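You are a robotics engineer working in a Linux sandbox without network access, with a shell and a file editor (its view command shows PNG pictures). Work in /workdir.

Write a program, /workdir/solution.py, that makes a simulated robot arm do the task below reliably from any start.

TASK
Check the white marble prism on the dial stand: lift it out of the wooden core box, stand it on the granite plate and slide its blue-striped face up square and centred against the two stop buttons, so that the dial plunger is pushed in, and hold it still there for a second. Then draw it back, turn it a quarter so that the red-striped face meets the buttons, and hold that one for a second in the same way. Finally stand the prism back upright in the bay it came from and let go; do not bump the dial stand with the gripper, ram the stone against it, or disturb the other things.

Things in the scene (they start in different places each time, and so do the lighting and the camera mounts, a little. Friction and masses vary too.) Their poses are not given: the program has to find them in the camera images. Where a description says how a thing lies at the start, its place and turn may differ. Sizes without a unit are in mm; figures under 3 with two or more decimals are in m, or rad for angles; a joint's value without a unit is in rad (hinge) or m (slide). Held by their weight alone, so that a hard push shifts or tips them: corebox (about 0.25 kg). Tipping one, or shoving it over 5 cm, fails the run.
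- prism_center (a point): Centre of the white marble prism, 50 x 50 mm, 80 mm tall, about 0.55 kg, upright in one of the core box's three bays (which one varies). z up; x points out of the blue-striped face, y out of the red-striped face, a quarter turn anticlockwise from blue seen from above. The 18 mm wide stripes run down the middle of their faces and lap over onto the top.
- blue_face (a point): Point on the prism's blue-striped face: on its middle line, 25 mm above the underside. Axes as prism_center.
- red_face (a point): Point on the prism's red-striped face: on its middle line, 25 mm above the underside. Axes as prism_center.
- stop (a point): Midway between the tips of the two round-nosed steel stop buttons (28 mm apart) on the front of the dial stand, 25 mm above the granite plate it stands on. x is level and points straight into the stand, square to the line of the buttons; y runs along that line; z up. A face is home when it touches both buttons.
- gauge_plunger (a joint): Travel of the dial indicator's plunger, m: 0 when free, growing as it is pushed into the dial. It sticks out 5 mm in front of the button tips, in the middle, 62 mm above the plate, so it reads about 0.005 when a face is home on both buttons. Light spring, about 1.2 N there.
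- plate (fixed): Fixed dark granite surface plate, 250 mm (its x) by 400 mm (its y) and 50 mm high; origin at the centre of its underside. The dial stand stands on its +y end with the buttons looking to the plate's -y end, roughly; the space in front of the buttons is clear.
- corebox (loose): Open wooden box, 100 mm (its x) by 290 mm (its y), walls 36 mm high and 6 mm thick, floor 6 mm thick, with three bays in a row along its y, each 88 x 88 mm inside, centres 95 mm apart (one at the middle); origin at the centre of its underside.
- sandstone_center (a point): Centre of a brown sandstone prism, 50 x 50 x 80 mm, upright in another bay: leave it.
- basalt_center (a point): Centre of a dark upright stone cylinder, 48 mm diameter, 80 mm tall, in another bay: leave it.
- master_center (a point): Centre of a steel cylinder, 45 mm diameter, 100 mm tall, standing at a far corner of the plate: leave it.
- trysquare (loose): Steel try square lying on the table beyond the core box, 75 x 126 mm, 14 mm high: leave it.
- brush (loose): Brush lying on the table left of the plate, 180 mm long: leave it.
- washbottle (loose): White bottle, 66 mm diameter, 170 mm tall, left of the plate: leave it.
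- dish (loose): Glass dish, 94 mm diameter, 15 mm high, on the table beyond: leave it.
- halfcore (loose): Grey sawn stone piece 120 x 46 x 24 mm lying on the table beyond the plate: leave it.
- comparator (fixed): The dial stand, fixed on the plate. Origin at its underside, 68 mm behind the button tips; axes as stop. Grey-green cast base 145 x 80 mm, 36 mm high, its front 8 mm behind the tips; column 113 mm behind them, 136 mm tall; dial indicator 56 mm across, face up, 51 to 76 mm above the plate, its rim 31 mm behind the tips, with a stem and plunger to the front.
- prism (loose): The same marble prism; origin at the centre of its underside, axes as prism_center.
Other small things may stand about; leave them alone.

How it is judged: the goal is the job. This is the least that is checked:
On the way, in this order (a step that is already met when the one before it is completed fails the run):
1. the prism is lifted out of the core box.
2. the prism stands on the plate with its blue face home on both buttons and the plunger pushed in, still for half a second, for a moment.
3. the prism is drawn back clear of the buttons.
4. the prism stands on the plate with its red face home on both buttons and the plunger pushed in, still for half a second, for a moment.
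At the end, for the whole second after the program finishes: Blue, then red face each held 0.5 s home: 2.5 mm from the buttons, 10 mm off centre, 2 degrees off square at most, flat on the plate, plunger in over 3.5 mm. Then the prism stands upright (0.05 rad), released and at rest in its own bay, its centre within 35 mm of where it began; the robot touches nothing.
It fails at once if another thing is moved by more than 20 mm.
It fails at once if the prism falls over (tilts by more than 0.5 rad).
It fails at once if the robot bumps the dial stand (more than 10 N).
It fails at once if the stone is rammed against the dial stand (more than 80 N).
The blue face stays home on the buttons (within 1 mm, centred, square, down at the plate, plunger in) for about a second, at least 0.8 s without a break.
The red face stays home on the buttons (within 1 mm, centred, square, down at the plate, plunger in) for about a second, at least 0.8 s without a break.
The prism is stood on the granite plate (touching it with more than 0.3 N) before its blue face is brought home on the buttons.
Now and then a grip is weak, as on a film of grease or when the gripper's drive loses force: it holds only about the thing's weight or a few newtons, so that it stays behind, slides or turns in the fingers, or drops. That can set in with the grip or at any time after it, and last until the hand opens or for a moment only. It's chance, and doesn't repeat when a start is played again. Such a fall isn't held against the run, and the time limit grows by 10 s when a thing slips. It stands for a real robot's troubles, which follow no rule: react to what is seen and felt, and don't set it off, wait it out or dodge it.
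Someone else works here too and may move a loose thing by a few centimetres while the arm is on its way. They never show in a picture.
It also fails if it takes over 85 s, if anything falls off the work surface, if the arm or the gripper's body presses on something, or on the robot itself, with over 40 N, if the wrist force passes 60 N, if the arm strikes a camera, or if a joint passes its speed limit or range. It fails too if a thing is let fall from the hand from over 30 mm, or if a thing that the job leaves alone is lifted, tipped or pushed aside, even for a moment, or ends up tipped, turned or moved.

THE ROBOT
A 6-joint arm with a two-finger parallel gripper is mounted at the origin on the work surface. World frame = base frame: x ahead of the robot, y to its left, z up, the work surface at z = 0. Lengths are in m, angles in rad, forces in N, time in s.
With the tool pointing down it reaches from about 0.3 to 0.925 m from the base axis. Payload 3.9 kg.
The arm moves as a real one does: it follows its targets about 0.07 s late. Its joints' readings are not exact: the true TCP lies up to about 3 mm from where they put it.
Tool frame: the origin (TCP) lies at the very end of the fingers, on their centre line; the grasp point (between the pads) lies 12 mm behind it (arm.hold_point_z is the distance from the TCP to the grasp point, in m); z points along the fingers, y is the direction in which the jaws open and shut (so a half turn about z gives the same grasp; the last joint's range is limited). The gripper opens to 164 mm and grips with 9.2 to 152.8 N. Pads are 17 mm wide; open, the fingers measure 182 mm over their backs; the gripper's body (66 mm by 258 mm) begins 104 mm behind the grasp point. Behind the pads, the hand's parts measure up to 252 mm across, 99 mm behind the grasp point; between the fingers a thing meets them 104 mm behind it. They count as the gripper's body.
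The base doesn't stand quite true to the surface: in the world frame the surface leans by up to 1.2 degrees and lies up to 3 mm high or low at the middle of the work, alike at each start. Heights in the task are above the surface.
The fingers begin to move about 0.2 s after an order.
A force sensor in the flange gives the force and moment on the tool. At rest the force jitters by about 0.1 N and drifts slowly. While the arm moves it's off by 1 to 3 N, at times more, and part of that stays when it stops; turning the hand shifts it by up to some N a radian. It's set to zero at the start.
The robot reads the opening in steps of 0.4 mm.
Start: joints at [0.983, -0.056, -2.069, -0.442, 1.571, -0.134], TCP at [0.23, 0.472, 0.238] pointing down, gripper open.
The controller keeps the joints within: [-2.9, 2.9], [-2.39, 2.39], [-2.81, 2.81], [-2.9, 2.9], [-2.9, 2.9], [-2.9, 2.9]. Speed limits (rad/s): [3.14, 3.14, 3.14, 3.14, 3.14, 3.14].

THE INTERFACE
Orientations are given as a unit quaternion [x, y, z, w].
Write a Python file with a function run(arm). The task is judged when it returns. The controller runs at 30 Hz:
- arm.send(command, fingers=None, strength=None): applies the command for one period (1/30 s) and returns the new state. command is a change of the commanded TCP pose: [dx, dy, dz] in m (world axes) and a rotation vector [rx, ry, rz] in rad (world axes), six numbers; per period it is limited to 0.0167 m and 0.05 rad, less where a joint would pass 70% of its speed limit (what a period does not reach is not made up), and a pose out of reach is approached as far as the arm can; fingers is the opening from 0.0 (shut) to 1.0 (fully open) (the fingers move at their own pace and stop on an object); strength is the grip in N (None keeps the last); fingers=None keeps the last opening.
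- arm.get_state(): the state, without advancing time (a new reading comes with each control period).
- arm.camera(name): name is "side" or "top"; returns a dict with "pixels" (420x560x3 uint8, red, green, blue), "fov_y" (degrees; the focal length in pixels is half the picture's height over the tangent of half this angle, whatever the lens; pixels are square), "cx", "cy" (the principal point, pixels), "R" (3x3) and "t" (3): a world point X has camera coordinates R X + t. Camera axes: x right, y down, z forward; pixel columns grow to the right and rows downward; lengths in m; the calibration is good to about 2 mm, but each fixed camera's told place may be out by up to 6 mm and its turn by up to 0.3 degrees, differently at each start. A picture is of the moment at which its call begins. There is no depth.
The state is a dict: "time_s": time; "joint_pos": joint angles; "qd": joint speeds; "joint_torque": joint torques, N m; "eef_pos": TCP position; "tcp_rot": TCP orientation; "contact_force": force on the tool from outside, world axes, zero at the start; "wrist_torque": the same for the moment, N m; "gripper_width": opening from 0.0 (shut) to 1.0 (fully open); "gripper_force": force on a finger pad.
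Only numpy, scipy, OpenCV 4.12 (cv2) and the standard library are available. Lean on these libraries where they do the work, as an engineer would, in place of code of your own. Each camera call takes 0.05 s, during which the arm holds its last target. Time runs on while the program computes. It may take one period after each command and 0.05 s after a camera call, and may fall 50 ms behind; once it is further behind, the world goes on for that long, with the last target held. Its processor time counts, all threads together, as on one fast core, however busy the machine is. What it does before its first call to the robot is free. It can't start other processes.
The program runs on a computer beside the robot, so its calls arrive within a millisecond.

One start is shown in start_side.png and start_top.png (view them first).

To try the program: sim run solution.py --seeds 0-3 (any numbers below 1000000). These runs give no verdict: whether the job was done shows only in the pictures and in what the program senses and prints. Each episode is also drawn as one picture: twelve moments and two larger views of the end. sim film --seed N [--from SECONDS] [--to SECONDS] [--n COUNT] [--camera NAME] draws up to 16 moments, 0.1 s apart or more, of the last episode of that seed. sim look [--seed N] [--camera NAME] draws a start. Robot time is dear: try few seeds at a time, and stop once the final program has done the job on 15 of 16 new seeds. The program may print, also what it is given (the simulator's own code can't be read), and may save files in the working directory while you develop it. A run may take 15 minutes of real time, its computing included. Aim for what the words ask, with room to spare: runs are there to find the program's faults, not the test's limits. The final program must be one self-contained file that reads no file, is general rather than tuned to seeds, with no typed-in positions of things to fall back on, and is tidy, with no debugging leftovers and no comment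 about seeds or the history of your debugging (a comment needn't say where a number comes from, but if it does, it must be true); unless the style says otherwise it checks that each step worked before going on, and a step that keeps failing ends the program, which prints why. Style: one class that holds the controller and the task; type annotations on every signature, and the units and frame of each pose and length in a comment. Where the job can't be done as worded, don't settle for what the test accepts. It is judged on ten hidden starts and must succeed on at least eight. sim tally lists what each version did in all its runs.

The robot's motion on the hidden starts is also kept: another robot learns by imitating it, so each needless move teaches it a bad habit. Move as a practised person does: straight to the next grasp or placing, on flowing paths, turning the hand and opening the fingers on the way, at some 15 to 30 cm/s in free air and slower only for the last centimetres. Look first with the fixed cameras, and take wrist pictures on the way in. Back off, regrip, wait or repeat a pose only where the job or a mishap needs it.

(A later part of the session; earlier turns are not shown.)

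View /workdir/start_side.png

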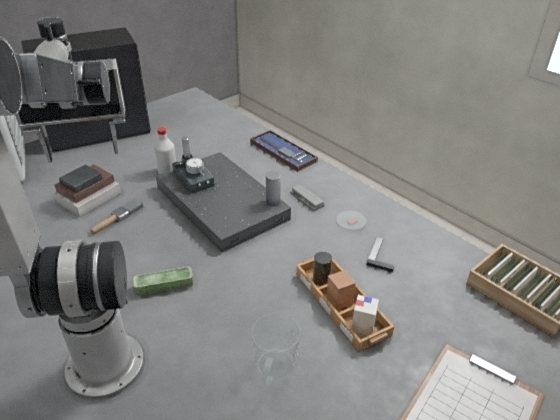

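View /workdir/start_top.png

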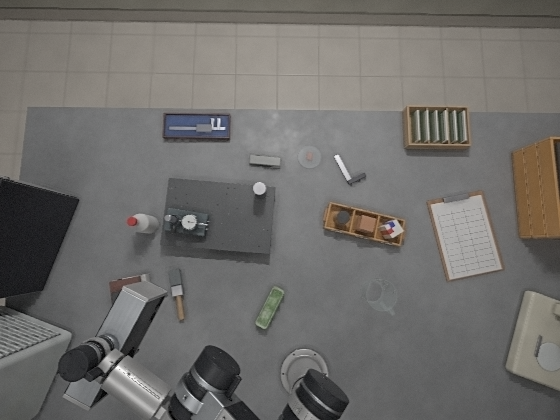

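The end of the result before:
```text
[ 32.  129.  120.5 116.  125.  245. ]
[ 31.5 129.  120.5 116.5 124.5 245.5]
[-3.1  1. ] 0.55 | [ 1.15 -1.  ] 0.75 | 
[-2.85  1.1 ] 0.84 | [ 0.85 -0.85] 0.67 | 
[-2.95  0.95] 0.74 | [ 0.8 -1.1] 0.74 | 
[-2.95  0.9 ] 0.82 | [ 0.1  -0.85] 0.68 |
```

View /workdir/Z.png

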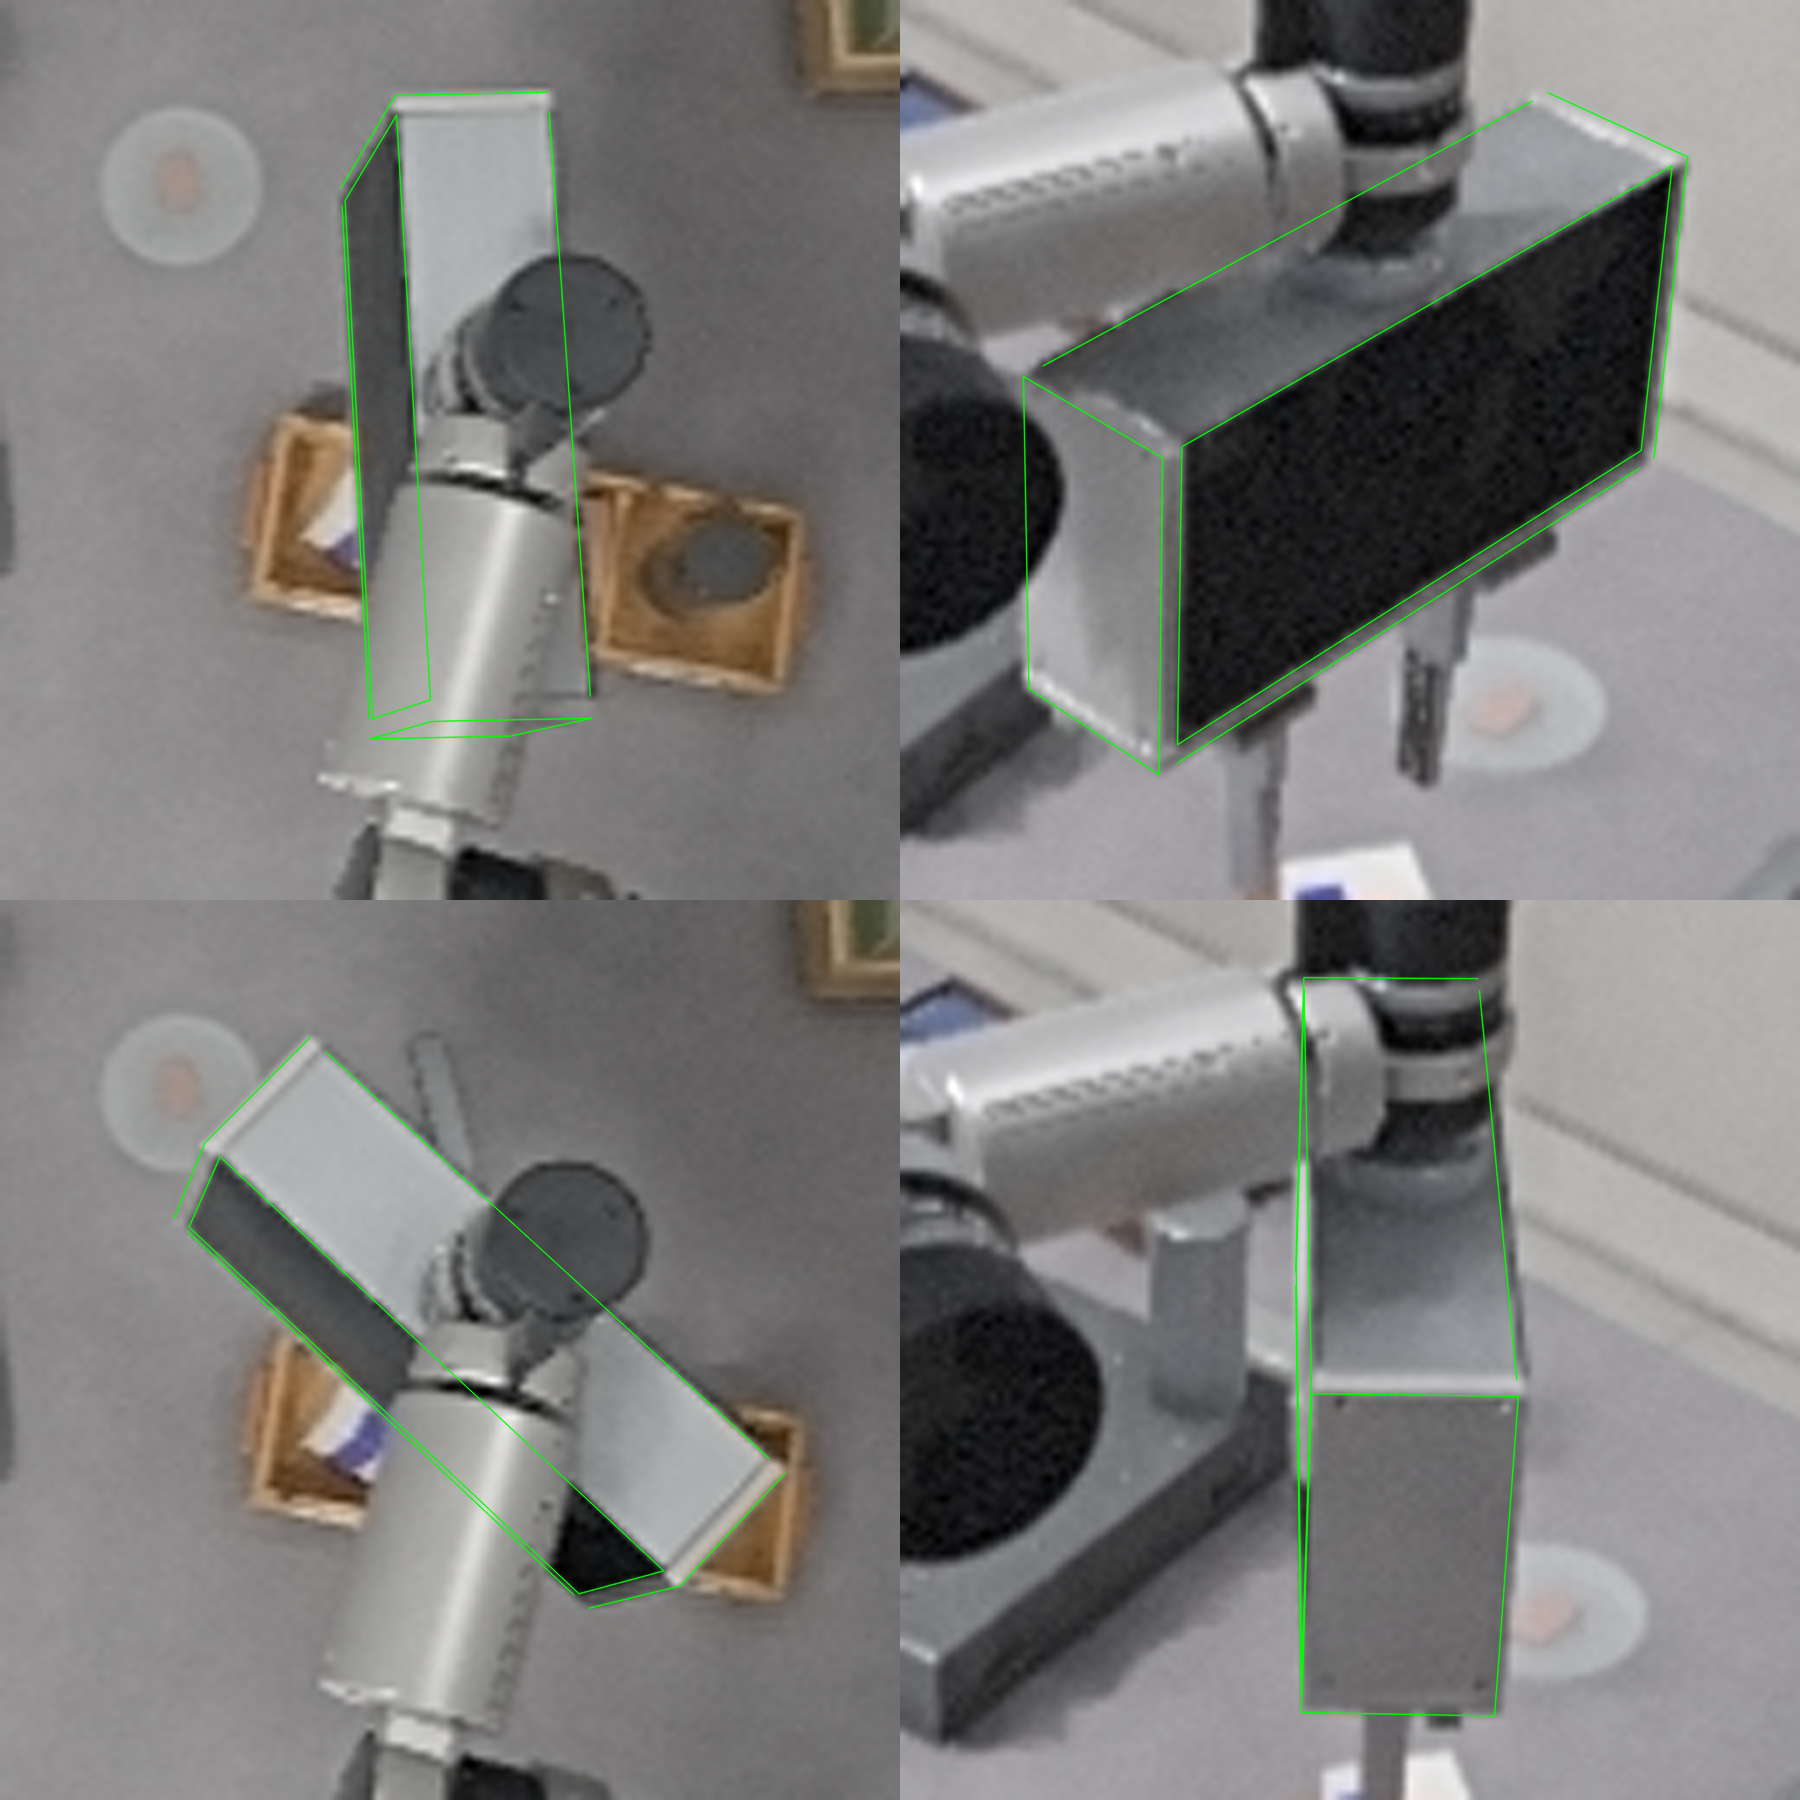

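```bash
cd /workdir; cat > solution.py <<'E'
"""Gauge the blue and the red face of a marble prism on a dial stand, then put it back.

Units are m, rad, N and s; image positions are in pixels. Unless a comment says otherwise,
everything is in the bench frame: the world frame, tilted so that the work surface is z = 0.
A pose is [x, y, z, yaw] in that frame. It is that of
  the hand:  the TCP, pointing down, yaw of the tool's x (the jaws move square to it);
  the prism: the centre of its underside, yaw of the blue face's normal;
  the stand: the point of the plate under the middle of the button tips, yaw into the stand;
  the box:   the centre of its underside, yaw of its short axis.

The fingers cover two opposite faces, so the grip is changed between the blue and the red face.
"""
from collections import deque
from typing import Any, Callable, Optional

import cv2
import numpy as np
from numpy.typing import ArrayLike
from scipy.spatial.transform import Rotation

Array = np.ndarray
View = dict[str, Array]  # "rgb": picture; "P": 3x4 projection, bench m to pixels; "eye": m, bench

# Mounting of the robot, measured by touch: world point = LEAN * bench point + BENCH_ORIGIN.
LEAN = Rotation.from_rotvec([0.0062, -0.0027, 0.0])  # rad, world
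BENCH_ORIGIN = np.array([0.0, 0.0, -0.002])  # m, world

# Sizes, m.
HALF = 0.025  # half the prism's width
TALL = 0.080  # height of the prism and of the stones beside it
PLATE_Z = 0.050  # top of the plate, above the bench
FLOOR_Z = 0.006  # top of the box's floor, above the bench
RIM_Z = 0.036  # top of the box's walls, above the bench
BAYS = (-0.095, 0.0, 0.095)  # bay centres along the box's y
DIAL = np.array([0.059, 0.0, 0.076])  # centre of the dial's face, stand frame
MAX_OPENING = 0.164

# Working distances, m.
GRIP_Z = 0.040  # TCP above the prism's underside: the fingertips stay over the box's walls
NARROW = 0.067  # opening that fits between the stones in the box
WIDE = 0.092  # opening at which the hand turns freely round the prism
SET_GAP = 0.020  # face to buttons where the prism is stood down
TURN_GAP = 0.050  # face to buttons where the grip is changed
HEADROOM = 0.042  # under a carried prism: more than it can sag before it leaves the fingers

DT = 1 / 30  # s
FAST, NEAR, SLIDE, TOUCH = 0.28, 0.12, 0.02, 0.005  # m/s
TURN_RATE = 1.3  # rad/s
WRIST_RANGE = 2.75  # rad, the part of the last joint's range that is used
GRIP = 30.0  # N
SUPPORT = 4.0  # N that the plate bears while the held prism stands on it
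PRESS = 9.0  # N against the buttons
HOLD = 1.2  # s
TRIES = 4

UP = np.array([0.0, 0.0, 1.0, 0.0])  # pose step of 1 m upward
YAW = np.array([0.0, 0.0, 0.0, 1.0])  # pose step of 1 rad
FLAT = np.array([1.0, 1.0, 0.0, 0.0])  # keeps a pose's x and y


# ---------------------------------------------------------------- geometry

def wrap(angle: float, period: float = 2 * np.pi) -> float:
    """The angle (rad) brought within half a period (rad) of zero."""
    return (angle + period / 2) % period - period / 2


def along(yaw: float) -> Array:
    """Pose step of 1 m in the level direction yaw (rad, bench)."""
    return np.array([np.cos(yaw), np.sin(yaw), 0.0, 0.0])


def over(pose: Array, z: float, yaw: Optional[float] = None) -> Array:
    """The bench pose with another height (m) and, if given, another yaw (rad)."""
    return np.array([pose[0], pose[1], z, pose[3] if yaw is None else yaw])


def apart(a: Array, b: Array) -> float:
    """Level distance (m) between two bench poses."""
    return float(np.hypot(*(a - b)[:2]))


def nearest(start: Array, end: Array, thing: Array) -> Array:
    """The pose between start and end that passes closest to thing (all bench poses)."""
    way = (end - start) * FLAT
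    return start + np.clip((thing - start) @ way / (way @ way + 1e-9), 0, 1) * (end - start)


def grid(*axes: ArrayLike) -> Array:
    """All combinations of the axes' values, one to a row."""
    return np.stack(np.meshgrid(*axes, indexing="ij"), -1).reshape(-1, len(axes))


def span(reach: float, step: float) -> Array:
    """Values from -reach to reach, step apart (any one unit)."""
    count = round(reach / step)
    return np.arange(-count, count + 1) * step


def place(poses: Array, points: ArrayLike) -> Array:
    """Points (m, a thing's frame) for each of its bench poses: poses x points x 3, m, bench."""
    x, y, z, yaw = np.atleast_2d(poses).astype(np.float32).T[..., None]
    a, b, c = np.asarray(points, np.float32).reshape(-1, 3).T
    cos, sin = np.cos(yaw), np.sin(yaw)
    return np.stack([x + cos * a - sin * b, y + sin * a + cos * b, z + c], -1)


# ---------------------------------------------------------------- outlines
# An outline is an array of short edges, edges x 2 ends x 3. All lengths: m, the thing's frame.

def line(a: ArrayLike, b: ArrayLike, step: float) -> Array:
    points = np.linspace(a, b, max(1, round(np.linalg.norm(np.subtract(b, a)) / step)) + 1)
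    return np.stack([points[:-1], points[1:]], 1)


def rectangle(x0: float, x1: float, y0: float, y1: float, z: float, step: float) -> Array:
    corners = [(x0, y0, z), (x1, y0, z), (x1, y1, z), (x0, y1, z)]
    return np.concatenate([line(corners[i - 1], corners[i], step) for i in range(4)])


def uprights(feet: ArrayLike, z0: float, z1: float, step: float) -> Array:
    return np.concatenate([line((x, y, z0), (x, y, z1), step) for x, y in feet])


def circle(centre: ArrayLike, radius: float, count: int) -> Array:
    angles = np.linspace(0, 2 * np.pi, count + 1)
    points = centre + radius * np.c_[np.cos(angles), np.sin(angles), 0 * angles]
    return np.stack([points[:-1], points[1:]], 1)


def eye_from(view: View, pose: Array) -> Array:
    """The camera's place (m) in the frame of a thing at the bench pose."""
    return Rotation.from_euler("z", -pose[3]).apply(view["eye"] - pose[:3])


def flanks(eye: Array, x: float, radius: float, z0: float, z1: float) -> Array:
    """The two sides of an upright cylinder on the thing's x axis, as seen from eye."""
    side = radius * np.array([-eye[1], eye[0]]) / np.hypot(*eye[:2])
    return uprights([(x, 0) + side, (x, 0) - side], z0, z1, 0.012)


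def unhidden(eye: Array, parts: list[Array], blocks: ArrayLike) -> Array:
    """The edges that none of the blocks (lowest corner, highest corner) hides from eye."""
    edges = np.concatenate(parts)
    for low, high in np.asarray(blocks):
        middle = edges.mean(1)
        a, b = (low + 2e-4 - middle) / (eye - middle), (high - 2e-4 - middle) / (eye - middle)
        edges = edges[np.minimum(a, b).max(1).clip(0) > np.maximum(a, b).min(1)]
    return edges


def prism_outline(eye: Array) -> Array:
    """The upper half of the prism, with its stripes."""
    w, s = HALF, 0.009
    feet = [*grid([-w, w], [-w, w]), (w, s), (w, -s), (s, w), (-s, w)]
    parts = [rectangle(-w, w, -w, w, TALL, 0.008), rectangle(s, w, -s, s, TALL, 0.008),
             rectangle(-s, s, s, w, TALL, 0.008), uprights(feet, TALL / 2, TALL, 0.01)]
    return unhidden(eye, parts, [[(-w, -w, 0), (w, w, TALL)]])


def stand_outline(eye: Array) -> Array:
    """The stand's base, dial, stem and column."""
    x0, x1, w, h, column = 0.008, 0.153, 0.040, 0.036, 0.113
    parts = [*(rectangle(x0, x1, -w, w, z, 0.012) for z in (0, h)),
             uprights(grid([x0, x1], [-w, w]), 0, h, 0.012), circle(DIAL, 0.027, 20),
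             *(line((0.004, y, 0.062), (0.03, y, 0.062), 0.012) for y in (-0.004, 0.004)),
             circle((column, 0, 0.136), 0.011, 8), flanks(eye, column, 0.011, 0.09, 0.136)]
    return unhidden(eye, parts, [[(x0, -w, 0), (x1, w, h)],
                                 [(0.035, -0.024, 0.051), (0.083, 0.024, 0.072)],
                                 [(0.100, -0.014, 0), (0.127, 0.014, 0.080)],
                                 [(0.106, -0.007, 0), (0.120, 0.007, 0.130)]])


def hand_outline(eye: Array) -> Array:
    """The gripper's body and its black side panels (origin at the TCP, z up)."""
    x, y, low, high, panel_y, panel_low = 0.0318, 0.129, 0.120, 0.249, 0.1205, 0.128
    parts = [*(rectangle(-x, x, -y, y, z, 0.018) for z in (low, high)),
             *(line((s, -panel_y, panel_low), (s, panel_y, panel_low), 0.018) for s in (-x, x)),
             uprights(grid([-x, x], [-y, y]), low, high, 0.02),
             uprights(grid([-x, x], [-panel_y, panel_y]), panel_low, high, 0.015)]
    return unhidden(eye, parts, [[(-x, -y, low), (x, y, high)]])


BOX_OUTLINE = np.concatenate(
    [rectangle(-0.05, 0.05, -0.145, 0.145, RIM_Z, 0.024)]
    + [rectangle(-0.044, 0.044, y - 0.044, y + 0.044, RIM_Z, 0.024) for y in BAYS])


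# ---------------------------------------------------------------- vision
# All poses here are bench poses as one camera sees them, with that camera's mounting error.

def make_view(shot: dict[str, Any]) -> View:
    rgb = shot["pixels"].astype(np.float32)
    focal = len(rgb) / 2 / np.tan(np.radians(shot["fov_y"]) / 2)  # pixels
    lens = np.array([[focal, 0, shot["cx"]], [0, focal, shot["cy"]], [0, 0, 1]])
    turn, shift = shot["R"] @ LEAN.as_matrix(), shot["R"] @ BENCH_ORIGIN + shot["t"]
    return {"rgb": rgb, "P": lens @ np.c_[turn, shift], "eye": -turn.T @ shift}


def project(view: View, poses: Array, points: ArrayLike) -> Array:
    """Pixels of the points (m, a thing's frame) for each of its poses: poses x points x 2."""
    return cv2.perspectiveTransform(place(poses, points), view["P"])


def unproject(view: View, pixel: ArrayLike, z: float) -> Array:
    """Pose (yaw 0) of the point at height z (m, bench) that shows at the pixel."""
    ray = np.linalg.solve(view["P"][:, :3], [*pixel, 1])
    return np.r_[view["eye"] + ray * (z - view["eye"][2]) / ray[2], 0]


def sample(image: Array, pixels: Array) -> Array:
    return cv2.remap(image, pixels, None, cv2.INTER_LINEAR, borderMode=cv2.BORDER_REPLICATE)


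def contrast(view: View, poses: Array, outline: Array, knee: float) -> Array:
    """For each pose, the contrast across the outline; it counts less above knee grey levels."""
    ends = project(view, poses, outline)
    start, run_ = ends[:, 0::2].copy(), ends[:, 1::2] - ends[:, 0::2]
    scale = 0.7 / np.hypot(run_[..., 0], run_[..., 1])
    normal = np.stack([run_[..., 1] * scale, -run_[..., 0] * scale], -1)
    jump = sum(sample(view["rgb"], at + normal) - sample(view["rgb"], at - normal)
               for at in (start + run_ / 6, start + run_ / 2, start + run_ * 5 / 6))
    r, g, b = cv2.split(jump / 3)
    size = np.sqrt(((r + g + b) / 3) ** 2 + 2 * (r - g) ** 2 + (b - g) ** 2 / 2)
    return np.log1p(size / knee).mean(1)


def fit(view: View, pose: Array, outline: Array, reach: float, turn: float,
        knee: float = 30.0) -> tuple[Array, float]:
    """Best pose of the outline within about reach (m) and turn (rad) of pose, and its contrast."""
    turns = [0, -1, 1] if turn else [0]
    shifts = span(reach, 0.002)
    poses = pose + grid(shifts, shifts, [0], np.multiply(turns, turn))
    pose = poses[contrast(view, poses, outline, knee).argmax()]
    steps = grid([0, -1, 1], [0, -1, 1], [0], turns) * [0.001, 0.001, 0, turn / 3]
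    while True:
        scores = contrast(view, pose + steps, outline, knee)
        pose = pose + steps[scores.argmax()]
        if scores.max() < scores[0] + 1e-4:
            steps /= 2
            if steps[:, 0].max() < 1e-4:
                return pose, float(scores.max())


def paints(rgb: Array) -> tuple[Array, Array, Array]:
    """How blue, how red and how colourless each pixel is, each from 0 to 1."""
    r, g, b = cv2.split(rgb)
    total = r + g + b + 30
    blue = ((b - np.maximum(r, g)) / total - 0.01) * 8
    red = ((r - g - 2 * np.abs(g - b)) / total - 0.01) * 8
    plain = 1.2 - (np.abs(r - g) + np.abs(b - g)) / total * 8
    return blue.clip(0, 1), red.clip(0, 1), plain.clip(0, 1)


def match_prism(view: View, poses: Array) -> Optional[Array]:
    """The upright prism's pose, refined from the best of the poses; None if it is at none."""
    spots = grid([-0.017, 0, 0.017], [-0.017, 0, 0.017], [TALL])  # m, prism frame
    on_blue, on_red = 7, 5
    rgb = sample(view["rgb"], project(view, poses, spots))
    blue, red, plain = paints(rgb)
    white = np.delete(plain * rgb[..., 1], [on_blue, on_red], 1).mean(1)
    lighter = 1 - np.maximum(rgb[:, on_blue, 1], rgb[:, on_red, 1]) / (white + 1)
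    scores = np.sqrt(blue[:, on_blue] * red[:, on_red]) + lighter + white / 128
    best = np.where(np.minimum(blue[:, on_blue], red[:, on_red]) > 0.04, scores, 0).argmax()
    if min(blue[best, on_blue], red[best, on_red]) <= 0.04:
        return None
    pose, score = fit(view, poses[best], prism_outline(eye_from(view, poses[best])), 0.004, 0.12)
    return pose if score > 0.6 else None


def find_prism(view: View, z: float) -> Optional[Array]:
    """The prism standing at height z (m, bench), wherever blue meets red in the picture."""
    blue, red, _ = paints(view["rgb"])
    blue, red = (cv2.dilate(np.uint8(paint > 0.4), np.ones((7, 7))) for paint in (blue, red))
    _, _, stats, centres = cv2.connectedComponentsWithStats(blue & red)
    for index in 1 + np.argsort(-stats[1:, cv2.CC_STAT_AREA]):
        pose = refind_prism(view, over(unproject(view, centres[index], z + TALL), z), 0.036, np.pi)
        if pose is not None:
            return pose
    return None


def refind_prism(view: View, pose: Array, reach: float, turn: float) -> Optional[Array]:
    """The prism within reach (m) and turn (rad) of pose."""
    shifts = span(reach, 0.004)
    return match_prism(view, pose + grid(shifts, shifts, [0], span(turn, 0.25)))


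def fit_stand(view: View, dial: Array, reach: float) -> tuple[Array, float]:
    """Pose and contrast of the stand whose dial is within reach (m) of being over pose dial."""
    outline = stand_outline(eye_from(view, dial)) - [DIAL[0], 0, 0]
    dial, score = fit(view, dial, outline, reach, 0.05, knee=10)
    return dial - DIAL[0] * along(dial[3]), score


def find_stand(top: View) -> tuple[Array, float]:
    """Pose and contrast of the stand: a bright disc on a grey-green base."""
    r, g, b = cv2.split(top["rgb"])
    z = PLATE_Z + DIAL[2]  # m, bench
    size = np.ptp(project(top, over(top["eye"], z, 0), circle((0, 0, 0), 0.027, 8))[0], axis=0)
    radii = np.hypot(*np.mgrid[-12:13, -12:13]) / (size.mean() / 2)
    disc, halo = radii < 0.9, (radii > 1.15) & (radii < 1.5)
    bright = cv2.filter2D(np.minimum(np.minimum(r, g), b), -1, disc / disc.sum() - halo / halo.sum())
    peaks = (bright == cv2.dilate(bright, np.ones((15, 15)))) & (bright > 0.4 * bright.max())
    green = ((g - r - np.abs(b - g)) / (g + 10)).clip(-0.03, 0.2)
    ranked = []
    for row, column in np.argwhere(peaks):
        dials = over(unproject(top, (column, row), z), PLATE_Z) + np.outer(span(np.pi, 0.05), YAW)
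        on, off = (sample(green, project(top, dials, grid(np.linspace(-0.044, 0.086, 10), [-y, y],
                                                         [0.036]))).mean(1) for y in (0.033, 0.055))
        ranked.append(((on - off).max() * bright[row, column], dials[(on - off).argmax()]))
    ranked.sort(key=lambda entry: -entry[0])
    return max((fit_stand(top, dial, 0.002) for _, dial in ranked[:2]), key=lambda found: found[1])


def match_box(view: View, poses: Array) -> Optional[Array]:
    """The box's pose, refined from the best of the poses; None if it is at none."""
    def wood(x: float, y: float, z: float) -> Array:  # round a rectangle: m, box frame
        spots = rectangle(-x, x, -y, y, z, 0.035).mean(1)
        r, g, b = cv2.split(sample(view["rgb"], project(view, poses, spots)))
        return ((np.minimum(r - g, g - b) / (r + g + b + 30) - 0.02) * 16).clip(0, 1).mean(1)

    def bare() -> Array:
        eye = eye_from(view, poses[len(poses) // 2])
        spots = rectangle(-0.057, 0.057, -0.156, 0.156, RIM_Z, 0.035).mean(1)  # m, box frame
        outward = spots[:, :2] * (np.abs(spots[:, :2]) > [0.056, 0.155])
        spots[outward @ eye[:2] > 0, 2] = 0  # on the camera's side the walls show below the rim
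        return paints(sample(view["rgb"], project(view, poses, spots)))[2].mean(1)

    scores = wood(0.046, 0.141, RIM_Z) + bare()
    if scores.max() < 1.25:
        return None
    poses = poses[np.argsort(-scores)[:40]]
    pose = poses[contrast(view, poses, BOX_OUTLINE, 30).argmax()]
    return fit(view, pose, BOX_OUTLINE, 0.006, 0.025)[0]


def find_box(top: View, prism: Array) -> Optional[Array]:
    """The box that has the prism (bench pose) in one of its bays."""
    x, y, yaw, bay = grid(span(0.018, 0.006), span(0.018, 0.006), span(np.pi / 2, 0.06), BAYS).T
    poses = np.c_[x + bay * np.sin(yaw), y - bay * np.cos(yaw), 0 * x, yaw]
    return match_box(top, prism * FLAT + poses)


def find_master(top: View, side: View, stand: Array, parallax: Array) -> Array:
    """The steel cylinder's pose in the top view; parallax (pose step) leads to the side view's."""
    spots = place(stand, grid(np.arange(-0.28, -0.1, 0.005), span(0.22, 0.005), [0]))[0]
    poses = np.c_[spots, np.zeros(len(spots))]
    lid = circle((0, 0, 0.1), 0.0225, 12)
    scores = contrast(top, poses, lid, 10)
    best = np.argsort(-scores)[:100]
    outline = np.concatenate([lid, flanks(eye_from(side, poses.mean(0)), 0, 0.0225, 0, 0.1)])
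    return poses[best[(scores[best] + contrast(side, poses[best] + parallax, outline, 10)).argmax()]]


def camera_error(view: View, hand: Array) -> Array:
    """Level pose step from where the view shows things near the hand (bench pose) to the truth."""
    outline = hand_outline(eye_from(view, hand))
    return hand - fit(view, hand, outline, 0.018, 0)[0]


# ---------------------------------------------------------------- controller and task

class PrismCheck:
    """Drives the arm through the job. A step that cannot be done raises RuntimeError."""

    def __init__(self, arm: Any) -> None:
        self.arm = arm
        self.wrenches: deque[Array] = deque(maxlen=12)  # latest [force N, moment N m], bench axes
        self.read(arm.get_state())
        self.weights = np.hanning(14)[1:-1] / np.hanning(14).sum()
        self.goals = deque([self.hand] * len(self.weights), len(self.weights))  # hand poses
        self.target = self.hand  # hand pose last sent
        self.target_turn = LEAN.inv() * Rotation.from_quat(self.state["tcp_rot"])  # tool to bench
        self.opening = MAX_OPENING  # m, as ordered
        self.holding = False
        self.twist = 0.0  # rad, yaw of the held prism less that of the hand
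        self.sag = 0.0  # m that the held prism has slid down in the fingers
        self.hanging = np.zeros(6)  # the wrench while the prism hangs free
        self.prism = np.zeros(4)  # prism pose, as last seen or felt
        self.master = np.zeros(4)  # pose of the steel cylinder
        self.bay = 0.0  # m along the box's y to the centre of the prism's bay
        self.seen: dict[str, Array] = {}  # poses of "box" and "stand" as the side camera has them
        self.error: dict[str, Array] = {}  # pose steps from there to their true poses
        self.calibrated = False

    # ------------------------------------------------------------ motion

    def read(self, state: dict[str, Any]) -> None:
        """Take in a robot state."""
        self.state = state
        x_axis = (LEAN.inv() * Rotation.from_quat(state["tcp_rot"])).apply([1, 0, 0])
        wound = state["joint_pos"][0] - state["joint_pos"][5]  # rad: the yaw, with its full turns
        yaw = wound + wrap(np.arctan2(x_axis[1], x_axis[0]) - wound)
        self.hand = np.r_[LEAN.inv().apply(state["eef_pos"] - BENCH_ORIGIN), yaw]  # hand pose
        self.width = state["gripper_width"] * MAX_OPENING  # m
        self.wrenches.append(
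            LEAN.inv().apply([state["contact_force"], state["wrist_torque"]]).ravel())

    def tick(self, goal: Optional[Array] = None) -> None:
        """One period toward goal (hand pose). Averaging the latest goals rounds the path."""
        self.goals.append(self.goals[-1] if goal is None else goal)
        target = self.weights @ np.array(self.goals)
        turn = Rotation.from_euler("xz", [np.pi, target[3]])
        step = [(target - self.target)[:3], (turn * self.target_turn.inv()).as_rotvec()]
        self.target, self.target_turn = target, turn
        self.read(self.arm.send(LEAN.apply(step).ravel(), self.opening / MAX_OPENING, GRIP))
        self.holding = self.holding and self.width > 2 * HALF - 0.006
        if self.holding:
            self.prism = self.hand - (GRIP_Z + self.sag) * UP + self.twist * YAW

    def nudge(self, step: Array) -> None:
        """One period with a small pose step that is not smoothed, for work in contact."""
        self.goals.extend([self.target + step] * len(self.weights))
        self.tick()

    def glide(self, goal: Array, speed: float) -> None:
        """Head for goal (hand pose) at speed (m/s), flowing on into the next move.

        The move is cut short if the hand is shut and has lost the prism.
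        """
        way = goal - self.goals[-1]
        time = max(np.linalg.norm(way[:3]) / speed, abs(way[3]) / TURN_RATE)  # s
        for pose in np.linspace(self.goals[-1], goal, int(np.ceil(time / DT)) + 1)[1:]:
            if self.opening == 0 and not self.holding:
                return
            self.tick(pose)

    def settle(self, periods: int = 12) -> None:
        """Let the smoothed target catch up with the goal."""
        for _ in range(periods):
            self.tick()

    def wait_for(self, done: Callable[[], bool], limit: float) -> bool:
        """Keep the goal until done, for at most limit (s)."""
        for _ in range(round(limit / DT)):
            if done():
                return True
            self.tick()
        return False

    def wrist_allows(self, pose: Array) -> bool:
        """Whether the last joint stays in range at the hand pose."""
        swing = np.arctan2(pose[1], pose[0]) - np.arctan2(self.hand[1], self.hand[0])  # rad
        return abs(self.state["joint_pos"][0] + swing - pose[3]) < WRIST_RANGE

    def load(self, periods: int = 1) -> Array:
        """What touches the held prism: [force N, moment N m at the flange], bench axes."""
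        return np.mean(list(self.wrenches)[-periods:], 0) - self.hanging

    # ------------------------------------------------------------ looking

    def look(self, camera: str) -> tuple[View, Array]:
        """A picture and the hand pose at its moment."""
        self.read(self.arm.get_state())
        return make_view(self.arm.camera(camera)), self.hand

    def where(self, name: str) -> Array:
        """Bench pose of the "box" or the "stand"."""
        return self.seen[name] + self.error[name]

    def side_error(self, pose: Array) -> Array:
        """Level pose step from where the side camera shows things near pose to the truth."""
        return self.error[min(self.seen, key=lambda name: apart(pose, self.seen[name]))] * FLAT

    def bay_pose(self, bay: float) -> Array:
        """Bench pose of the middle of the floor of the bay (m along the box's y)."""
        box = self.where("box")
        return over(box + bay * along(box[3] + np.pi / 2), FLOOR_Z)

    def before_stand(self, gap: float, yaw: float) -> Array:
        """Hand pose at yaw (rad) with the prism on the plate, its face gap (m) from the buttons."""
        stand = self.where("stand")
        return over(stand - (HALF + gap) * along(stand[3]), PLATE_Z + GRIP_Z, yaw)

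    def survey(self) -> None:
        """Find the prism, its box and bay, the stand and the steel cylinder."""
        top, side = self.look("top")[0], self.look("side")[0]
        prism = find_prism(top, FLOOR_Z)
        prism_side = None if prism is None else refind_prism(side, prism, 0.032, 0)
        if prism_side is None:
            raise RuntimeError("the prism is not to be seen")
        box = find_box(top, prism)
        if box is None:
            raise RuntimeError("no core box is to be seen round the prism")
        parallax = (prism_side - prism) * FLAT  # pose step from the top view to the side view
        stand, score = find_stand(top)
        stand_side, side_score = fit_stand(side, stand + DIAL[0] * along(stand[3]) + parallax, 0.012)
        if min(score, side_score) < 0.6:
            raise RuntimeError("the dial stand is not to be seen")
        self.master = find_master(top, side, stand, (stand_side - stand) * FLAT)
        self.bay = min(BAYS, key=lambda y: abs((prism - box) @ along(box[3] + np.pi / 2) - y))
        self.prism = prism
        self.seen = {"box": fit(side, box + parallax, BOX_OUTLINE, 0.002, 0.02)[0],
                     "stand": stand_side}
        self.error = {"box": -parallax, "stand": (stand - stand_side) * (FLAT + YAW / 2)}

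    def calibrate(self) -> None:
        """Take the top camera's mounting error out of all poses, by a picture of the hand."""
        error = camera_error(*self.look("top"))
        self.error = {name: step + error for name, step in self.error.items()}
        self.prism, self.master = self.prism + error, self.master + error
        self.calibrated = True

    def spot_prism(self) -> bool:
        """Update the standing prism's pose from the side camera; False if it is not about."""
        side, error = self.look("side")[0], self.side_error(self.prism)
        pose = refind_prism(side, self.prism - error, 0.06, 0.5)
        if pose is not None:
            self.prism = pose + error
        return pose is not None

    def spot_box(self, side: View) -> None:
        """Update the box's pose, in case it has been moved."""
        shifts = span(0.056, 0.008)
        box = match_box(side, self.seen["box"] + grid(shifts, shifts, [0], span(0.3, 0.06)))
        if box is None:
            raise RuntimeError("the core box is no longer to be seen")
        self.seen["box"] = box

    def spot_sag(self, side: View, hand: Array) -> None:
        """Measure how far the prism has slid down the fingers of the hand (bench pose)."""
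        firm = hand - camera_error(side, hand) - GRIP_Z * UP + self.twist * YAW  # prism pose
        sight = firm[:3] + [0, 0, TALL] - side["eye"]  # m, bench
        bearing = np.arctan2(sight[1], sight[0])  # rad
        steps = grid(span(0.012, 0.002), np.arange(-0.044, 0.008, 0.002))
        pose = match_prism(side, firm + steps @ [along(bearing + np.pi / 2), UP])
        if pose is None:
            self.sag = TALL - GRIP_Z  # not seen: allow for the most it can be
            return
        beyond = (pose - firm) @ along(bearing)  # m; farther off looks the same as higher up
        sag = firm[2] - pose[2] + beyond * sight[2] / np.hypot(*sight[:2])
        self.sag = sag if sag > 0.003 else 0.0

    def search(self) -> None:
        """Find a lost prism with both cameras, swinging the arm aside if it is in the way."""
        self.opening = NARROW
        for swing in (0.0, 0.6):  # rad about the base
            if swing:
                self.glide(over(self.goals[-1], 0.22), FAST)
                aside = place(swing * YAW, self.goals[-1][:3])[0, 0]  # m, bench
                self.glide(np.r_[aside, self.goals[-1][3] + swing], FAST)
            self.settle(15)
            top, side = self.look("top")[0], self.look("side")[0]
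            for z in (PLATE_Z, FLOOR_Z):
                pose = find_prism(top, z)
                if pose is None:
                    break
                if z == FLOOR_Z and min(apart(pose, self.bay_pose(y)) for y in BAYS) > 0.05:
                    pose = over(pose, 0.0)
                error = self.side_error(pose)
                pose = refind_prism(side, pose - error, 0.016, 0)
                if pose is not None:
                    self.prism = pose + error
                    return
        raise RuntimeError("the prism was lost and is nowhere to be seen standing upright")

    # ------------------------------------------------------------ handling

    def grasp_yaw(self, face: float) -> float:
        """Hand yaw (rad) that leaves the face (rad from blue) free and needs the least turning."""
        normal, stand = self.prism[3] + face, self.where("stand")
        options = []
        for halves, fulls in grid(range(-2, 3), range(-1, 2)):
            yaw = wrap(normal) + halves * np.pi
            turn = wrap(stand[3] - normal) + fulls * 2 * np.pi
            if (self.wrist_allows(over(self.prism, 0, yaw))
                    and self.wrist_allows(self.before_stand(SET_GAP, yaw + turn))):
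                options.append((abs(yaw - self.hand[3]) + 2 * abs(turn), yaw))
        return min(options)[1]

    def reach(self, face: float) -> bool:
        """Bring the open fingers down round the prism, looking again on the way in."""
        self.opening = NARROW
        start = self.goals[-1]
        hover = over(self.prism, self.prism[2] + TALL + 0.035, self.grasp_yaw(face))
        if apart(start, hover) > 0.08:  # cross above the stand and the steel cylinder
            self.glide(over(start, max(start[2], 0.2)), FAST)
            self.glide(over(hover + (start - hover) * FLAT * 0.03 / apart(start, hover), 0.18), FAST)
        else:
            self.glide(over(start, max(start[2], hover[2])), FAST)
        self.glide(hover, 0.2)
        self.glide(hover - 0.008 * UP, 0.03)
        if not self.calibrated:
            self.calibrate()
        if not self.spot_prism():
            return False
        self.wait_for(lambda: self.width > NARROW - 0.002, 1.0)
        yaw = hover[3] + wrap(self.prism[3] + face - hover[3], np.pi)
        self.glide(over(self.prism, self.prism[2] + TALL + 0.016, yaw), 0.08)
        self.glide(over(self.prism, self.prism[2] + GRIP_Z, yaw), NEAR)
        return True

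    def pick(self, face: float) -> bool:
        """Grip the prism so that the face (rad from blue) stays free."""
        if (apart(self.prism, self.before_stand(TURN_GAP, 0)) < 0.006
                and np.linalg.norm((self.hand - self.prism - GRIP_Z * UP)[:3]) < 0.005):
            self.release(WIDE)
            self.glide(over(self.prism, PLATE_Z + GRIP_Z, self.grasp_yaw(face)), NEAR)
        elif self.reach(face):
            self.settle(6)
        else:
            self.search()
            return False
        self.opening = 0.0
        self.settle(8)
        self.wait_for(lambda: self.width < 2 * HALF + 0.002, 1.0)
        self.wait_for(lambda: self.state["gripper_force"] > 0.8 * GRIP, 0.3)
        self.settle(2)
        self.holding = abs(self.width - 2 * HALF) < 0.003
        self.twist = round((self.prism[3] - self.hand[3]) / (np.pi / 2)) * np.pi / 2
        self.sag = 0.0
        if not self.holding:
            self.release(NARROW)
        return self.holding

    def release(self, opening: float) -> None:
        """Open the fingers to opening (m)."""
        self.holding, self.opening = False, opening
        if not self.wait_for(lambda: self.width > HALF + opening / 2, 1.5):
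            raise RuntimeError("the fingers do not open")

    def carry(self, goal: Array) -> None:
        """Lift the prism and take it to above goal (hand pose), round the steel cylinder."""
        start = self.goals[-1]
        route = [start, goal]
        closest = nearest(start, goal, self.master)
        berth = 0.095  # m, centre to centre
        if apart(closest, self.master) < berth < min(apart(end, self.master) for end in route):
            away = along(np.arctan2(*(goal - start)[1::-1]) + np.pi / 2)
            away *= -np.sign(away @ self.master)  # on the robot's side
            route.insert(1, over(self.master + berth * away, 0, closest[3]))
        stones = [self.bay_pose(y) for y in BAYS if y != self.bay]
        crosses = any(apart(nearest(a, b, stone), stone) < 0.08
                      for a, b in zip(route, route[1:]) for stone in stones)
        height = (FLOOR_Z + TALL if crosses else PLATE_Z + 0.012) + HEADROOM + GRIP_Z  # m, bench
        self.glide(over(start, height), 0.18)
        for pose in route[1:]:
            self.glide(over(pose, height), FAST)
        self.glide(over(goal, height - 0.012), 0.04)

    def set_down(self, goal: Array, slack: float) -> bool:
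        """Lower the prism until it is borne, which is due within slack (m) of goal (hand pose)."""
        slack += 0.004 * (self.sag > 0)
        self.glide(goal + (self.sag + slack) * UP, NEAR)
        for _ in range(len(self.weights)):
            self.tick(self.goals[-1] - TOUCH * DT * UP)
        self.hanging = self.wrenches[-1]
        while self.holding and self.target[2] > goal[2] - 0.008:
            if self.load()[2] > 0.7 * SUPPORT:
                return True
            self.nudge(-TOUCH * DT * UP)
            if self.load()[2] < 1.5:
                self.hanging = np.median(list(self.wrenches)[-6:-1], 0)
        return False

    def bear(self) -> Array:
        """Pose step that keeps the plate bearing the prism."""
        return np.clip(4e-6 * (self.load()[2] - SUPPORT), -1e-4, 2e-4) * UP

    # ------------------------------------------------------------ the task

    def stand_on_plate(self, face: float) -> bool:
        """Stand the held prism before the buttons with the face (rad from blue) toward them."""
        yaw = self.hand[3] + wrap(self.where("stand")[3] - self.prism[3] - face)
        if not self.wrist_allows(self.before_stand(SET_GAP, yaw)):
            yaw = wrap(yaw)
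        goal = self.before_stand(SET_GAP, yaw)
        if apart(self.hand, goal) < TURN_GAP:
            self.glide(self.goals[-1] + 0.004 * UP, 0.03)
            self.glide(goal + 0.004 * UP, NEAR)
            return self.set_down(goal, 0.003)
        self.carry(goal)
        if self.holding:
            self.spot_sag(*self.look("side"))
        return self.holding and self.set_down(goal, 0.005)

    def line_up(self) -> bool:
        """Tie the stand's pose to the hand's, by a picture of the held prism standing before it."""
        side, error = self.look("side")[0], self.error["stand"]
        seen = refind_prism(side, over(self.prism - error * FLAT, PLATE_Z), 0.012, 0)
        if seen is None or apart(seen + error, self.target) > 0.012:
            return False
        self.error["stand"] = (self.target - seen) * FLAT + error * YAW
        return True

    def slide_home(self) -> bool:
        """Slide the prism over the plate until it meets a button."""
        ahead = along(self.where("stand")[3])
        home = self.before_stand(0, self.target[3])
        speed = 0.0  # m/s
        while self.holding:
            rest = (home - self.target) * FLAT
            gap = rest @ ahead  # m
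            if -self.load()[:2] @ ahead[:2] > 0.5 * PRESS + 0.5 * max(self.load()[2], SUPPORT):
                return gap < 0.006
            if gap < -0.006:
                break
            speed = min(speed + 0.004, SLIDE, max(TOUCH, 6 * (gap - 0.002)))
            aside = (rest - gap * ahead) / max(gap - 0.007, 0.002)
            self.nudge(speed * DT * (ahead + aside) + self.bear())
        return False

    def press(self) -> tuple[Array, float, float]:
        """Pose step that keeps up the pressure, the push on the buttons (N), and where it acts.

        The last is in m from the middle of the face, along the stand's y.
        """
        yaw = self.where("stand")[3]
        load = self.load(2)
        push = -load[:2] @ along(yaw)[:2]
        moment = load[5] - HALF * load[:2] @ along(yaw + np.pi / 2)[:2]  # N m about the face
        step = np.clip(1.2e-5 * (PRESS - push), -1e-4, 1e-4) * along(yaw) + self.bear()
        return step, push, moment / max(push, PRESS / 2)

    def square_up(self) -> bool:
        """Roll the face about the button that it touches until both share the push."""
        start, shared = self.target, 0
        for _ in range(round(4 / DT)):
            step, push, centre = self.press()
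            shared = shared + 1 if push > 0.7 * PRESS and abs(centre) < 0.005 else 0
            if shared >= 4:
                return True
            if not self.holding or apart(self.target, start) > 0.004:
                break
            turn = np.clip(0.1 * centre, -0.0012, 0.0012)  # rad
            self.nudge(step + turn * (YAW + centre * along(self.where("stand")[3])))
        return False

    def hold_still(self) -> bool:
        """Hold the face home, checking by sight and by feel that it is and stays there."""
        start = self.state["time_s"]
        stand = self.seen["stand"]
        home = over(stand - HALF * along(stand[3]), PLATE_Z, self.prism[3])  # prism pose, side view
        seen = refind_prism(self.look("side")[0], home, 0.012, 0)
        if seen is None or apart(seen, home) > 0.005:
            return False
        return not self.wait_for(lambda: self.press()[1] < 0.4 * PRESS,
                                 HOLD - (self.arm.get_state()["time_s"] - start))

    def draw_back(self, gap: float) -> Array:
        """Take the prism back to gap (m) from the buttons; gives the hand pose to stand it there."""
        goal = over(self.before_stand(gap, self.target[3]), self.target[2] - self.sag)
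        self.glide(goal + (self.sag + 0.004) * UP, NEAR)
        return goal

    def gauge(self, face: float, keep: bool) -> Optional[str]:
        """Hold the face (rad from blue) home; keep says whether the grip serves on afterwards."""
        if not self.pick(face):
            return "the prism could not be gripped"
        if not self.stand_on_plate(face):
            return "the prism did not come to stand on the plate"
        if self.target[2] > PLATE_Z + GRIP_Z + 0.008 or not self.line_up():
            return "the prism shifted in the fingers"
        held = self.slide_home() and self.square_up() and self.hold_still()
        if held:
            self.error["stand"][3] += wrap(self.target[3] - self.where("stand")[3], np.pi)
        if held and keep:
            self.draw_back(SET_GAP + 0.01)
        else:
            self.set_down(self.draw_back(TURN_GAP), 0.003)
        return None if held else "the face did not stay home on both buttons"

    def put_back(self) -> Optional[str]:
        """Stand the prism in the middle of its bay and let go."""
        if not self.holding and not self.pick(np.pi / 2):
            return "the prism could not be gripped"
        bay = self.bay_pose(self.bay)
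        yaw = self.hand[3] + wrap(bay[3] + np.pi / 2 - self.hand[3], np.pi)  # jaws across the box
        if not self.wrist_allows(over(bay, 0, yaw)):
            yaw -= np.sign(yaw) * np.pi
        self.carry(over(bay, FLOOR_Z + GRIP_Z, yaw))
        if not self.holding:
            return "the prism slipped from the fingers"
        side, hand = self.look("side")
        self.spot_sag(side, hand)
        self.spot_box(side)
        bay = self.bay_pose(self.bay)
        goal = over(bay, FLOOR_Z + GRIP_Z, yaw + wrap(bay[3] + np.pi / 2 - yaw, np.pi))
        self.glide(over(goal, self.goals[-1][2] - 0.003), NEAR)
        if not self.set_down(goal, 0.005):
            return "the prism did not come to stand in its bay"
        self.release(NARROW)
        self.glide(over(goal, FLOOR_Z + TALL + 0.05), 0.18)
        self.settle()
        self.prism = over(self.prism, FLOOR_Z)
        if not self.spot_prism():
            self.search()
        return None if apart(self.prism, bay) < 0.02 else "the prism is not in its bay"

    def let_go(self) -> None:
        """End the present grip, and find the prism if it has left the fingers already."""
        if self.holding:
            self.release(WIDE if apart(self.hand, self.before_stand(TURN_GAP, 0)) < 0.006 else NARROW)
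        elif self.opening == 0:
            self.search()

    def insist(self, name: str, step: Callable[[], Optional[str]]) -> None:
        """Do the step, which gives None or what went wrong, and do it anew after a mishap."""
        for _ in range(TRIES):
            trouble = step()
            print(f"{self.state['time_s']:.1f} s, {name}: {trouble or 'done'}")
            if trouble is None:
                return
            self.let_go()
        raise RuntimeError(f"{name} failed {TRIES} times")

    def work(self) -> None:
        """The whole job."""
        self.survey()
        self.insist("blue face", lambda: self.gauge(0.0, keep=False))
        self.let_go()
        self.insist("red face", lambda: self.gauge(np.pi / 2, keep=True))
        self.insist("putting back", self.put_back)


def run(arm: Any) -> None:
    cv2.setNumThreads(1)
    try:
        PrismCheck(arm).work()
    except RuntimeError as reason:
        print(f"Stopped: {reason}")
E
cat > off.py <<'E'
import solution as S, pickle, time, numpy as np
np.set_printoptions(precision=1,suppress=True,linewidth=200)
U=np.array([1e3,1e3,1e3,57.3]); S.cv2.setNumThreads(1)
of=S.fit; sc=[]
def f(*a,**k):
    r=of(*a,**k); sc.append(round(r[1],2)); return r
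S.fit=f
for i in range(24):
    s,c=pickle.load(open(f'd/s{i}.pkl','rb'))
    class A:
        get_state=lambda _:s
        camera=lambda _,n:c[n][0]
    p=S.PrismCheck(A());sc.clear();t=time.process_time();p.survey();t1=time.process_time()
    b=p.seen['box'];pr=p.prism; p.spot_box(p.look('side')[0]);t2=time.process_time(); p.spot_prism();t3=time.process_time()
    print(i,pr*U,(p.prism-pr)*U,p.where('stand')*U,p.error['stand']*U,(p.bay_pose(p.bay)-pr)[:2]*1e3,(p.seen['box']-b)*U,p.master[:2]*100,sc,f'{t1-t:.2f} {t2-t1:.3f} {t3-t2:.3f}')
E
OMP_NUM_THREADS=1 python3 off.py
```

```text
0 [ 406.7 -264.9    6.    78.2] [ 0.   0.   0.  -0.9] [663.3 121.9  50.   86.4] [13.4  7.   0.   0.2] [ 3.7 -1.7] [0. 0. 0. 0.] [73.1 -8.3] [1.08, 0.87, 0.79, 1.27, 0.69, 1.24, 0.61, 0.61, 0.87] 0.14 0.013 0.010
1 [ 590.5 -118.5    6.   148.4] [0.  0.  0.  0.3] [597.6 340.8  50.   95.3] [-0.1 18.3  0.   0.2] [-3.3  8.4] [0. 0. 0. 0.] [75.6 16. ] [1.09, 0.93, 0.76, 1.26, 0.86, 1.14, 0.56, 0.56, 0.93] 0.15 0.015 0.010
2 [ 501.8 -376.9    6.    80.8] [ 0.   0.   0.  -1.4] [501.4 155.9  50.   72.8] [ 1.6 -7.1  0.   0.4] [-2.9  1.5] [0.  0.  0.  0.1] [59.9 -5.6] [1.07, 0.88, 0.81, 1.19, 0.44, 1.54, 0.67, 0.67, 0.88] 0.10 0.010 0.007
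3 [ 481.6 -195.5    6.   111.4] [0.  0.  0.  1.1] [540.  221.8  50.   82.4] [5.2 5.5 0.  0.4] [-2.9  2.4] [0. 0. 0. 0.] [69.7  2.6] [1.13, 0.89, 0.72, 1.15, 0.66, 1.38, 0.67, 0.67, 0.89] 0.14 0.014 0.009
4 [ 523.8 -400.5    6.    77.9] [0. 0. 0. 0.] [611.3 117.3  50.   75.1] [ 2.   1.1  0.  -0.2] [4.6 1.8] [0. 0. 0. 0.] [71.2 -8.6] [1.08, 0.94, 0.79, 1.21, 0.78, 0.95, 0.61, 0.61, 0.94] 0.12 0.010 0.006
5 [ 483.2 -163.6    6.  -150.7] [0. 0. 0. 4.] [460.2 305.9  50.   76.2] [ 1.8 -4.3  0.   0.7] [-1.4 -9. ] [0. 0. 0. 0.] [59.2 12.1] [0.26, 1.07, 0.96, 0.81, 1.32, 0.92, 1.31, 0.71, 0.71, 0.96] 0.11 0.010 0.007
6 [ 542.2 -141.1    6.   -53.6] [0.  0.  0.  2.6] [530.3 230.1  50.   84.2] [-8.5 -5.9  0.  -0.4] [-0.4 -9.7] [0. 0. 0. 0.] [62.8  1.8] [0.91, 0.9, 0.65, 1.01, 0.81, 0.89, 0.6, 0.6, 0.9] 0.10 0.011 0.007
7 [ 421.7 -297.6    6.  -112.6] [-0.1  0.   0.   0.3] [566.7 157.7  50.   93.5] [ 2.9 -5.1  0.  -0.4] [ 4.4 -6.1] [0. 0. 0. 0.] [67.4 -5.7] [0.44, 0.36, 1.14, 0.85, 0.79, 1.23, 0.64, 1.23, 0.65, 0.65, 0.85] 0.13 0.011 0.007
8 [ 495.3 -293.7    6.   108. ] [0.  0.  0.  1.1] [580.6 186.7  50.   91.7] [ 4.1 10.8  0.  -0.5] [0.6 1.5] [0. 0. 0. 0.] [69.9  0.9] [1.13, 0.89, 0.92, 1.22, 0.83, 0.95, 0.49, 0.49, 0.89] 0.12 0.010 0.007
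9 [ 451.3 -328.5    6.   -98.6] [0. 0. 0. 0.] [649.5 161.9  50.  103.4] [18.1 -0.9  0.   0.8] [-1.2  5.2] [ 0.   0.   0.  -0.1] [75.7 -3.8] [1.04, 0.9, 0.82, 1.29, 0.99, 1.2, 0.67, 0.67, 0.9] 0.12 0.011 0.009
10 [ 453.5 -207.6    6.    80.5] [ 0.   0.   0.  -1.7] [562.2 257.7  50.   91.4] [  2.4 -10.4   0.    0.1] [-4.4  1.1] [0.  0.  0.  0.1] [65.2  8. ] [0.99, 0.79, 0.65, 1.02, 0.83, 0.93, 0.53, 0.53, 0.79] 0.11 0.011 0.007
11 [ 490.6 -220.4    6.   160.7] [0.  0.3 0.  1.7] [530.4 140.4  50.   73.4] [-9.3 -4.5  0.   0.1] [ 3.4 -8.9] [ 0.1  0.   0.  -0.1] [65.3 -7.9] [1.23, 0.91, 0.94, 1.39, 1.2, 1.1, 0.59, 0.59, 0.91] 0.10 0.010 0.007
12 [ 573.7 -361.     6.    60.7] [ 0.   0.   0.  -0.9] [452.3 187.   50.   76.3] [ 8.4 -0.5  0.  -0.5] [-3.9  2.9] [0. 0. 0. 0.] [57.5  0.1] [1.06, 0.99, 0.83, 1.38, 0.54, 1.11, 0.68, 0.68, 0.99] 0.10 0.011 0.008
13 [ 477.6 -380.8    6.    80.5] [ 0.   0.   0.  -0.6] [475.3 278.5  50.   74.8] [11.2  4.6  0.   0.5] [-8.5  6.1] [0. 0. 0. 0.] [61.9  7.6] [0.98, 0.83, 0.57, 1.27, 0.66, 1.31, 0.61, 0.61, 0.83] 0.10 0.010 0.006
14 [ 575.8 -282.3    6.   122.3] [0. 0. 0. 0.] [629.  154.7  50.  101.3] [5.2 9.8 0.  0.2] [1.5 2.7] [0. 0. 0. 0.] [75.7 -2.3] [1.03, 0.86, 0.78, 1.16, 0.58, 1.0, 0.54, 0.54, 0.86] 0.09 0.010 0.006
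15 [ 530.8 -306.7    6.   100.3] [0.  0.  0.  0.6] [562.  203.3  50.   78.7] [ 4.5  8.5  0.  -0.7] [-4.4 -4.2] [ 0.   0.   0.  -0.1] [65.7  2.5] [1.04, 0.94, 0.94, 1.19, 0.65, 1.15, 0.71, 0.71, 0.94] 0.10 0.011 0.007
16 [ 466.7 -305.8    6.    87.4] [ 0.   0.   0.  -1.1] [555.8 268.2  50.   96. ] [-3.5 -3.1  0.   0.5] [-3.5 -2.9] [0.1 0.  0.  0.1] [64.6  9.7] [1.07, 0.91, 0.76, 1.13, 0.73, 1.11, 0.61, 0.61, 0.91] 0.10 0.011 0.007
17 [ 479.4 -186.4    6.    37.2] [0.  0.  0.  1.4] [590.3 208.3  50.   89.5] [0.8 7.2 0.  1. ] [2.7 2.6] [0. 0. 0. 0.] [71.7 -0.1] [1.04, 0.92, 0.71, 1.08, 0.89, 1.25, 0.63, 0.63, 0.92] 0.09 0.009 0.007
18 [ 524.2 -374.8    6.    69. ] [0.  0.  0.  1.1] [518.5 206.5  50.   84.8] [-1.2 -9.   0.  -0.1] [-8.7 -6.1] [-0.1  0.1  0.  -0.1] [58.9 -0.6] [1.15, 1.03, 0.85, 1.11, 0.83, 0.98, 0.59, 0.59, 1.03] 0.09 0.010 0.006
19 [ 540.5 -136.     6.    90.2] [ 0.   0.   0.  -1.4] [582.  253.2  50.   83.4] [0.6 1.1 0.  0.1] [-2.  -0.5] [-1.1 -5.5  0.  -0.1] [68.   5.6] [1.08, 0.87, 0.79, 0.93, 0.67, 1.13, 0.6, 0.64, 0.87] 0.09 0.010 0.007
20 [ 464.5 -231.4    6.    73.1] [0.  0.  0.  0.3] [480.8  98.4  50.  102.1] [ 1.3  2.3  0.  -0.2] [3.2 0.9] [0. 0. 0. 0.] [59.6 -8.2] [1.03, 0.91, 0.77, 1.33, 0.78, 1.07, 0.54, 0.54, 0.91] 0.11 0.010 0.006
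21 [ 538.7 -308.     6.   160.7] [0.  0.  0.  0.3] [578.6 215.4  50.   73.7] [13.5 16.3  0.  -0.4] [6.5 2.7] [ 0.1  0.1  0.  -0. ] [68.  -0.3] [1.02, 0.93, 0.72, 1.18, 0.79, 1.28, 0.81, 0.81, 0.93] 0.09 0.012 0.006
22 [ 602.7 -175.3    6.    81.7] [ 0.   0.   0.  -1.4] [488.2 267.7  50.   99. ] [ 3.3 -2.9  0.   0.7] [-2.1  0.3] [-0.1  0.   0.   0.1] [60.4  6.4] [1.15, 0.82, 0.83, 1.36, 0.88, 1.08, 0.68, 0.68, 0.82] 0.14 0.012 0.007
23 [ 495.8 -147.1    6.    88.2] [ 0.   0.   0.  -0.9] [511.2 222.1  50.   76.9] [15.   1.8  0.   0.2] [-0.3  5. ] [-0.1 -0.1  0.  -0.1] [61.   0.5] [1.13, 0.87, 0.82, 1.19, 0.72, 1.11, 0.64, 0.64, 0.87] 0.11 0.011 0.008
```

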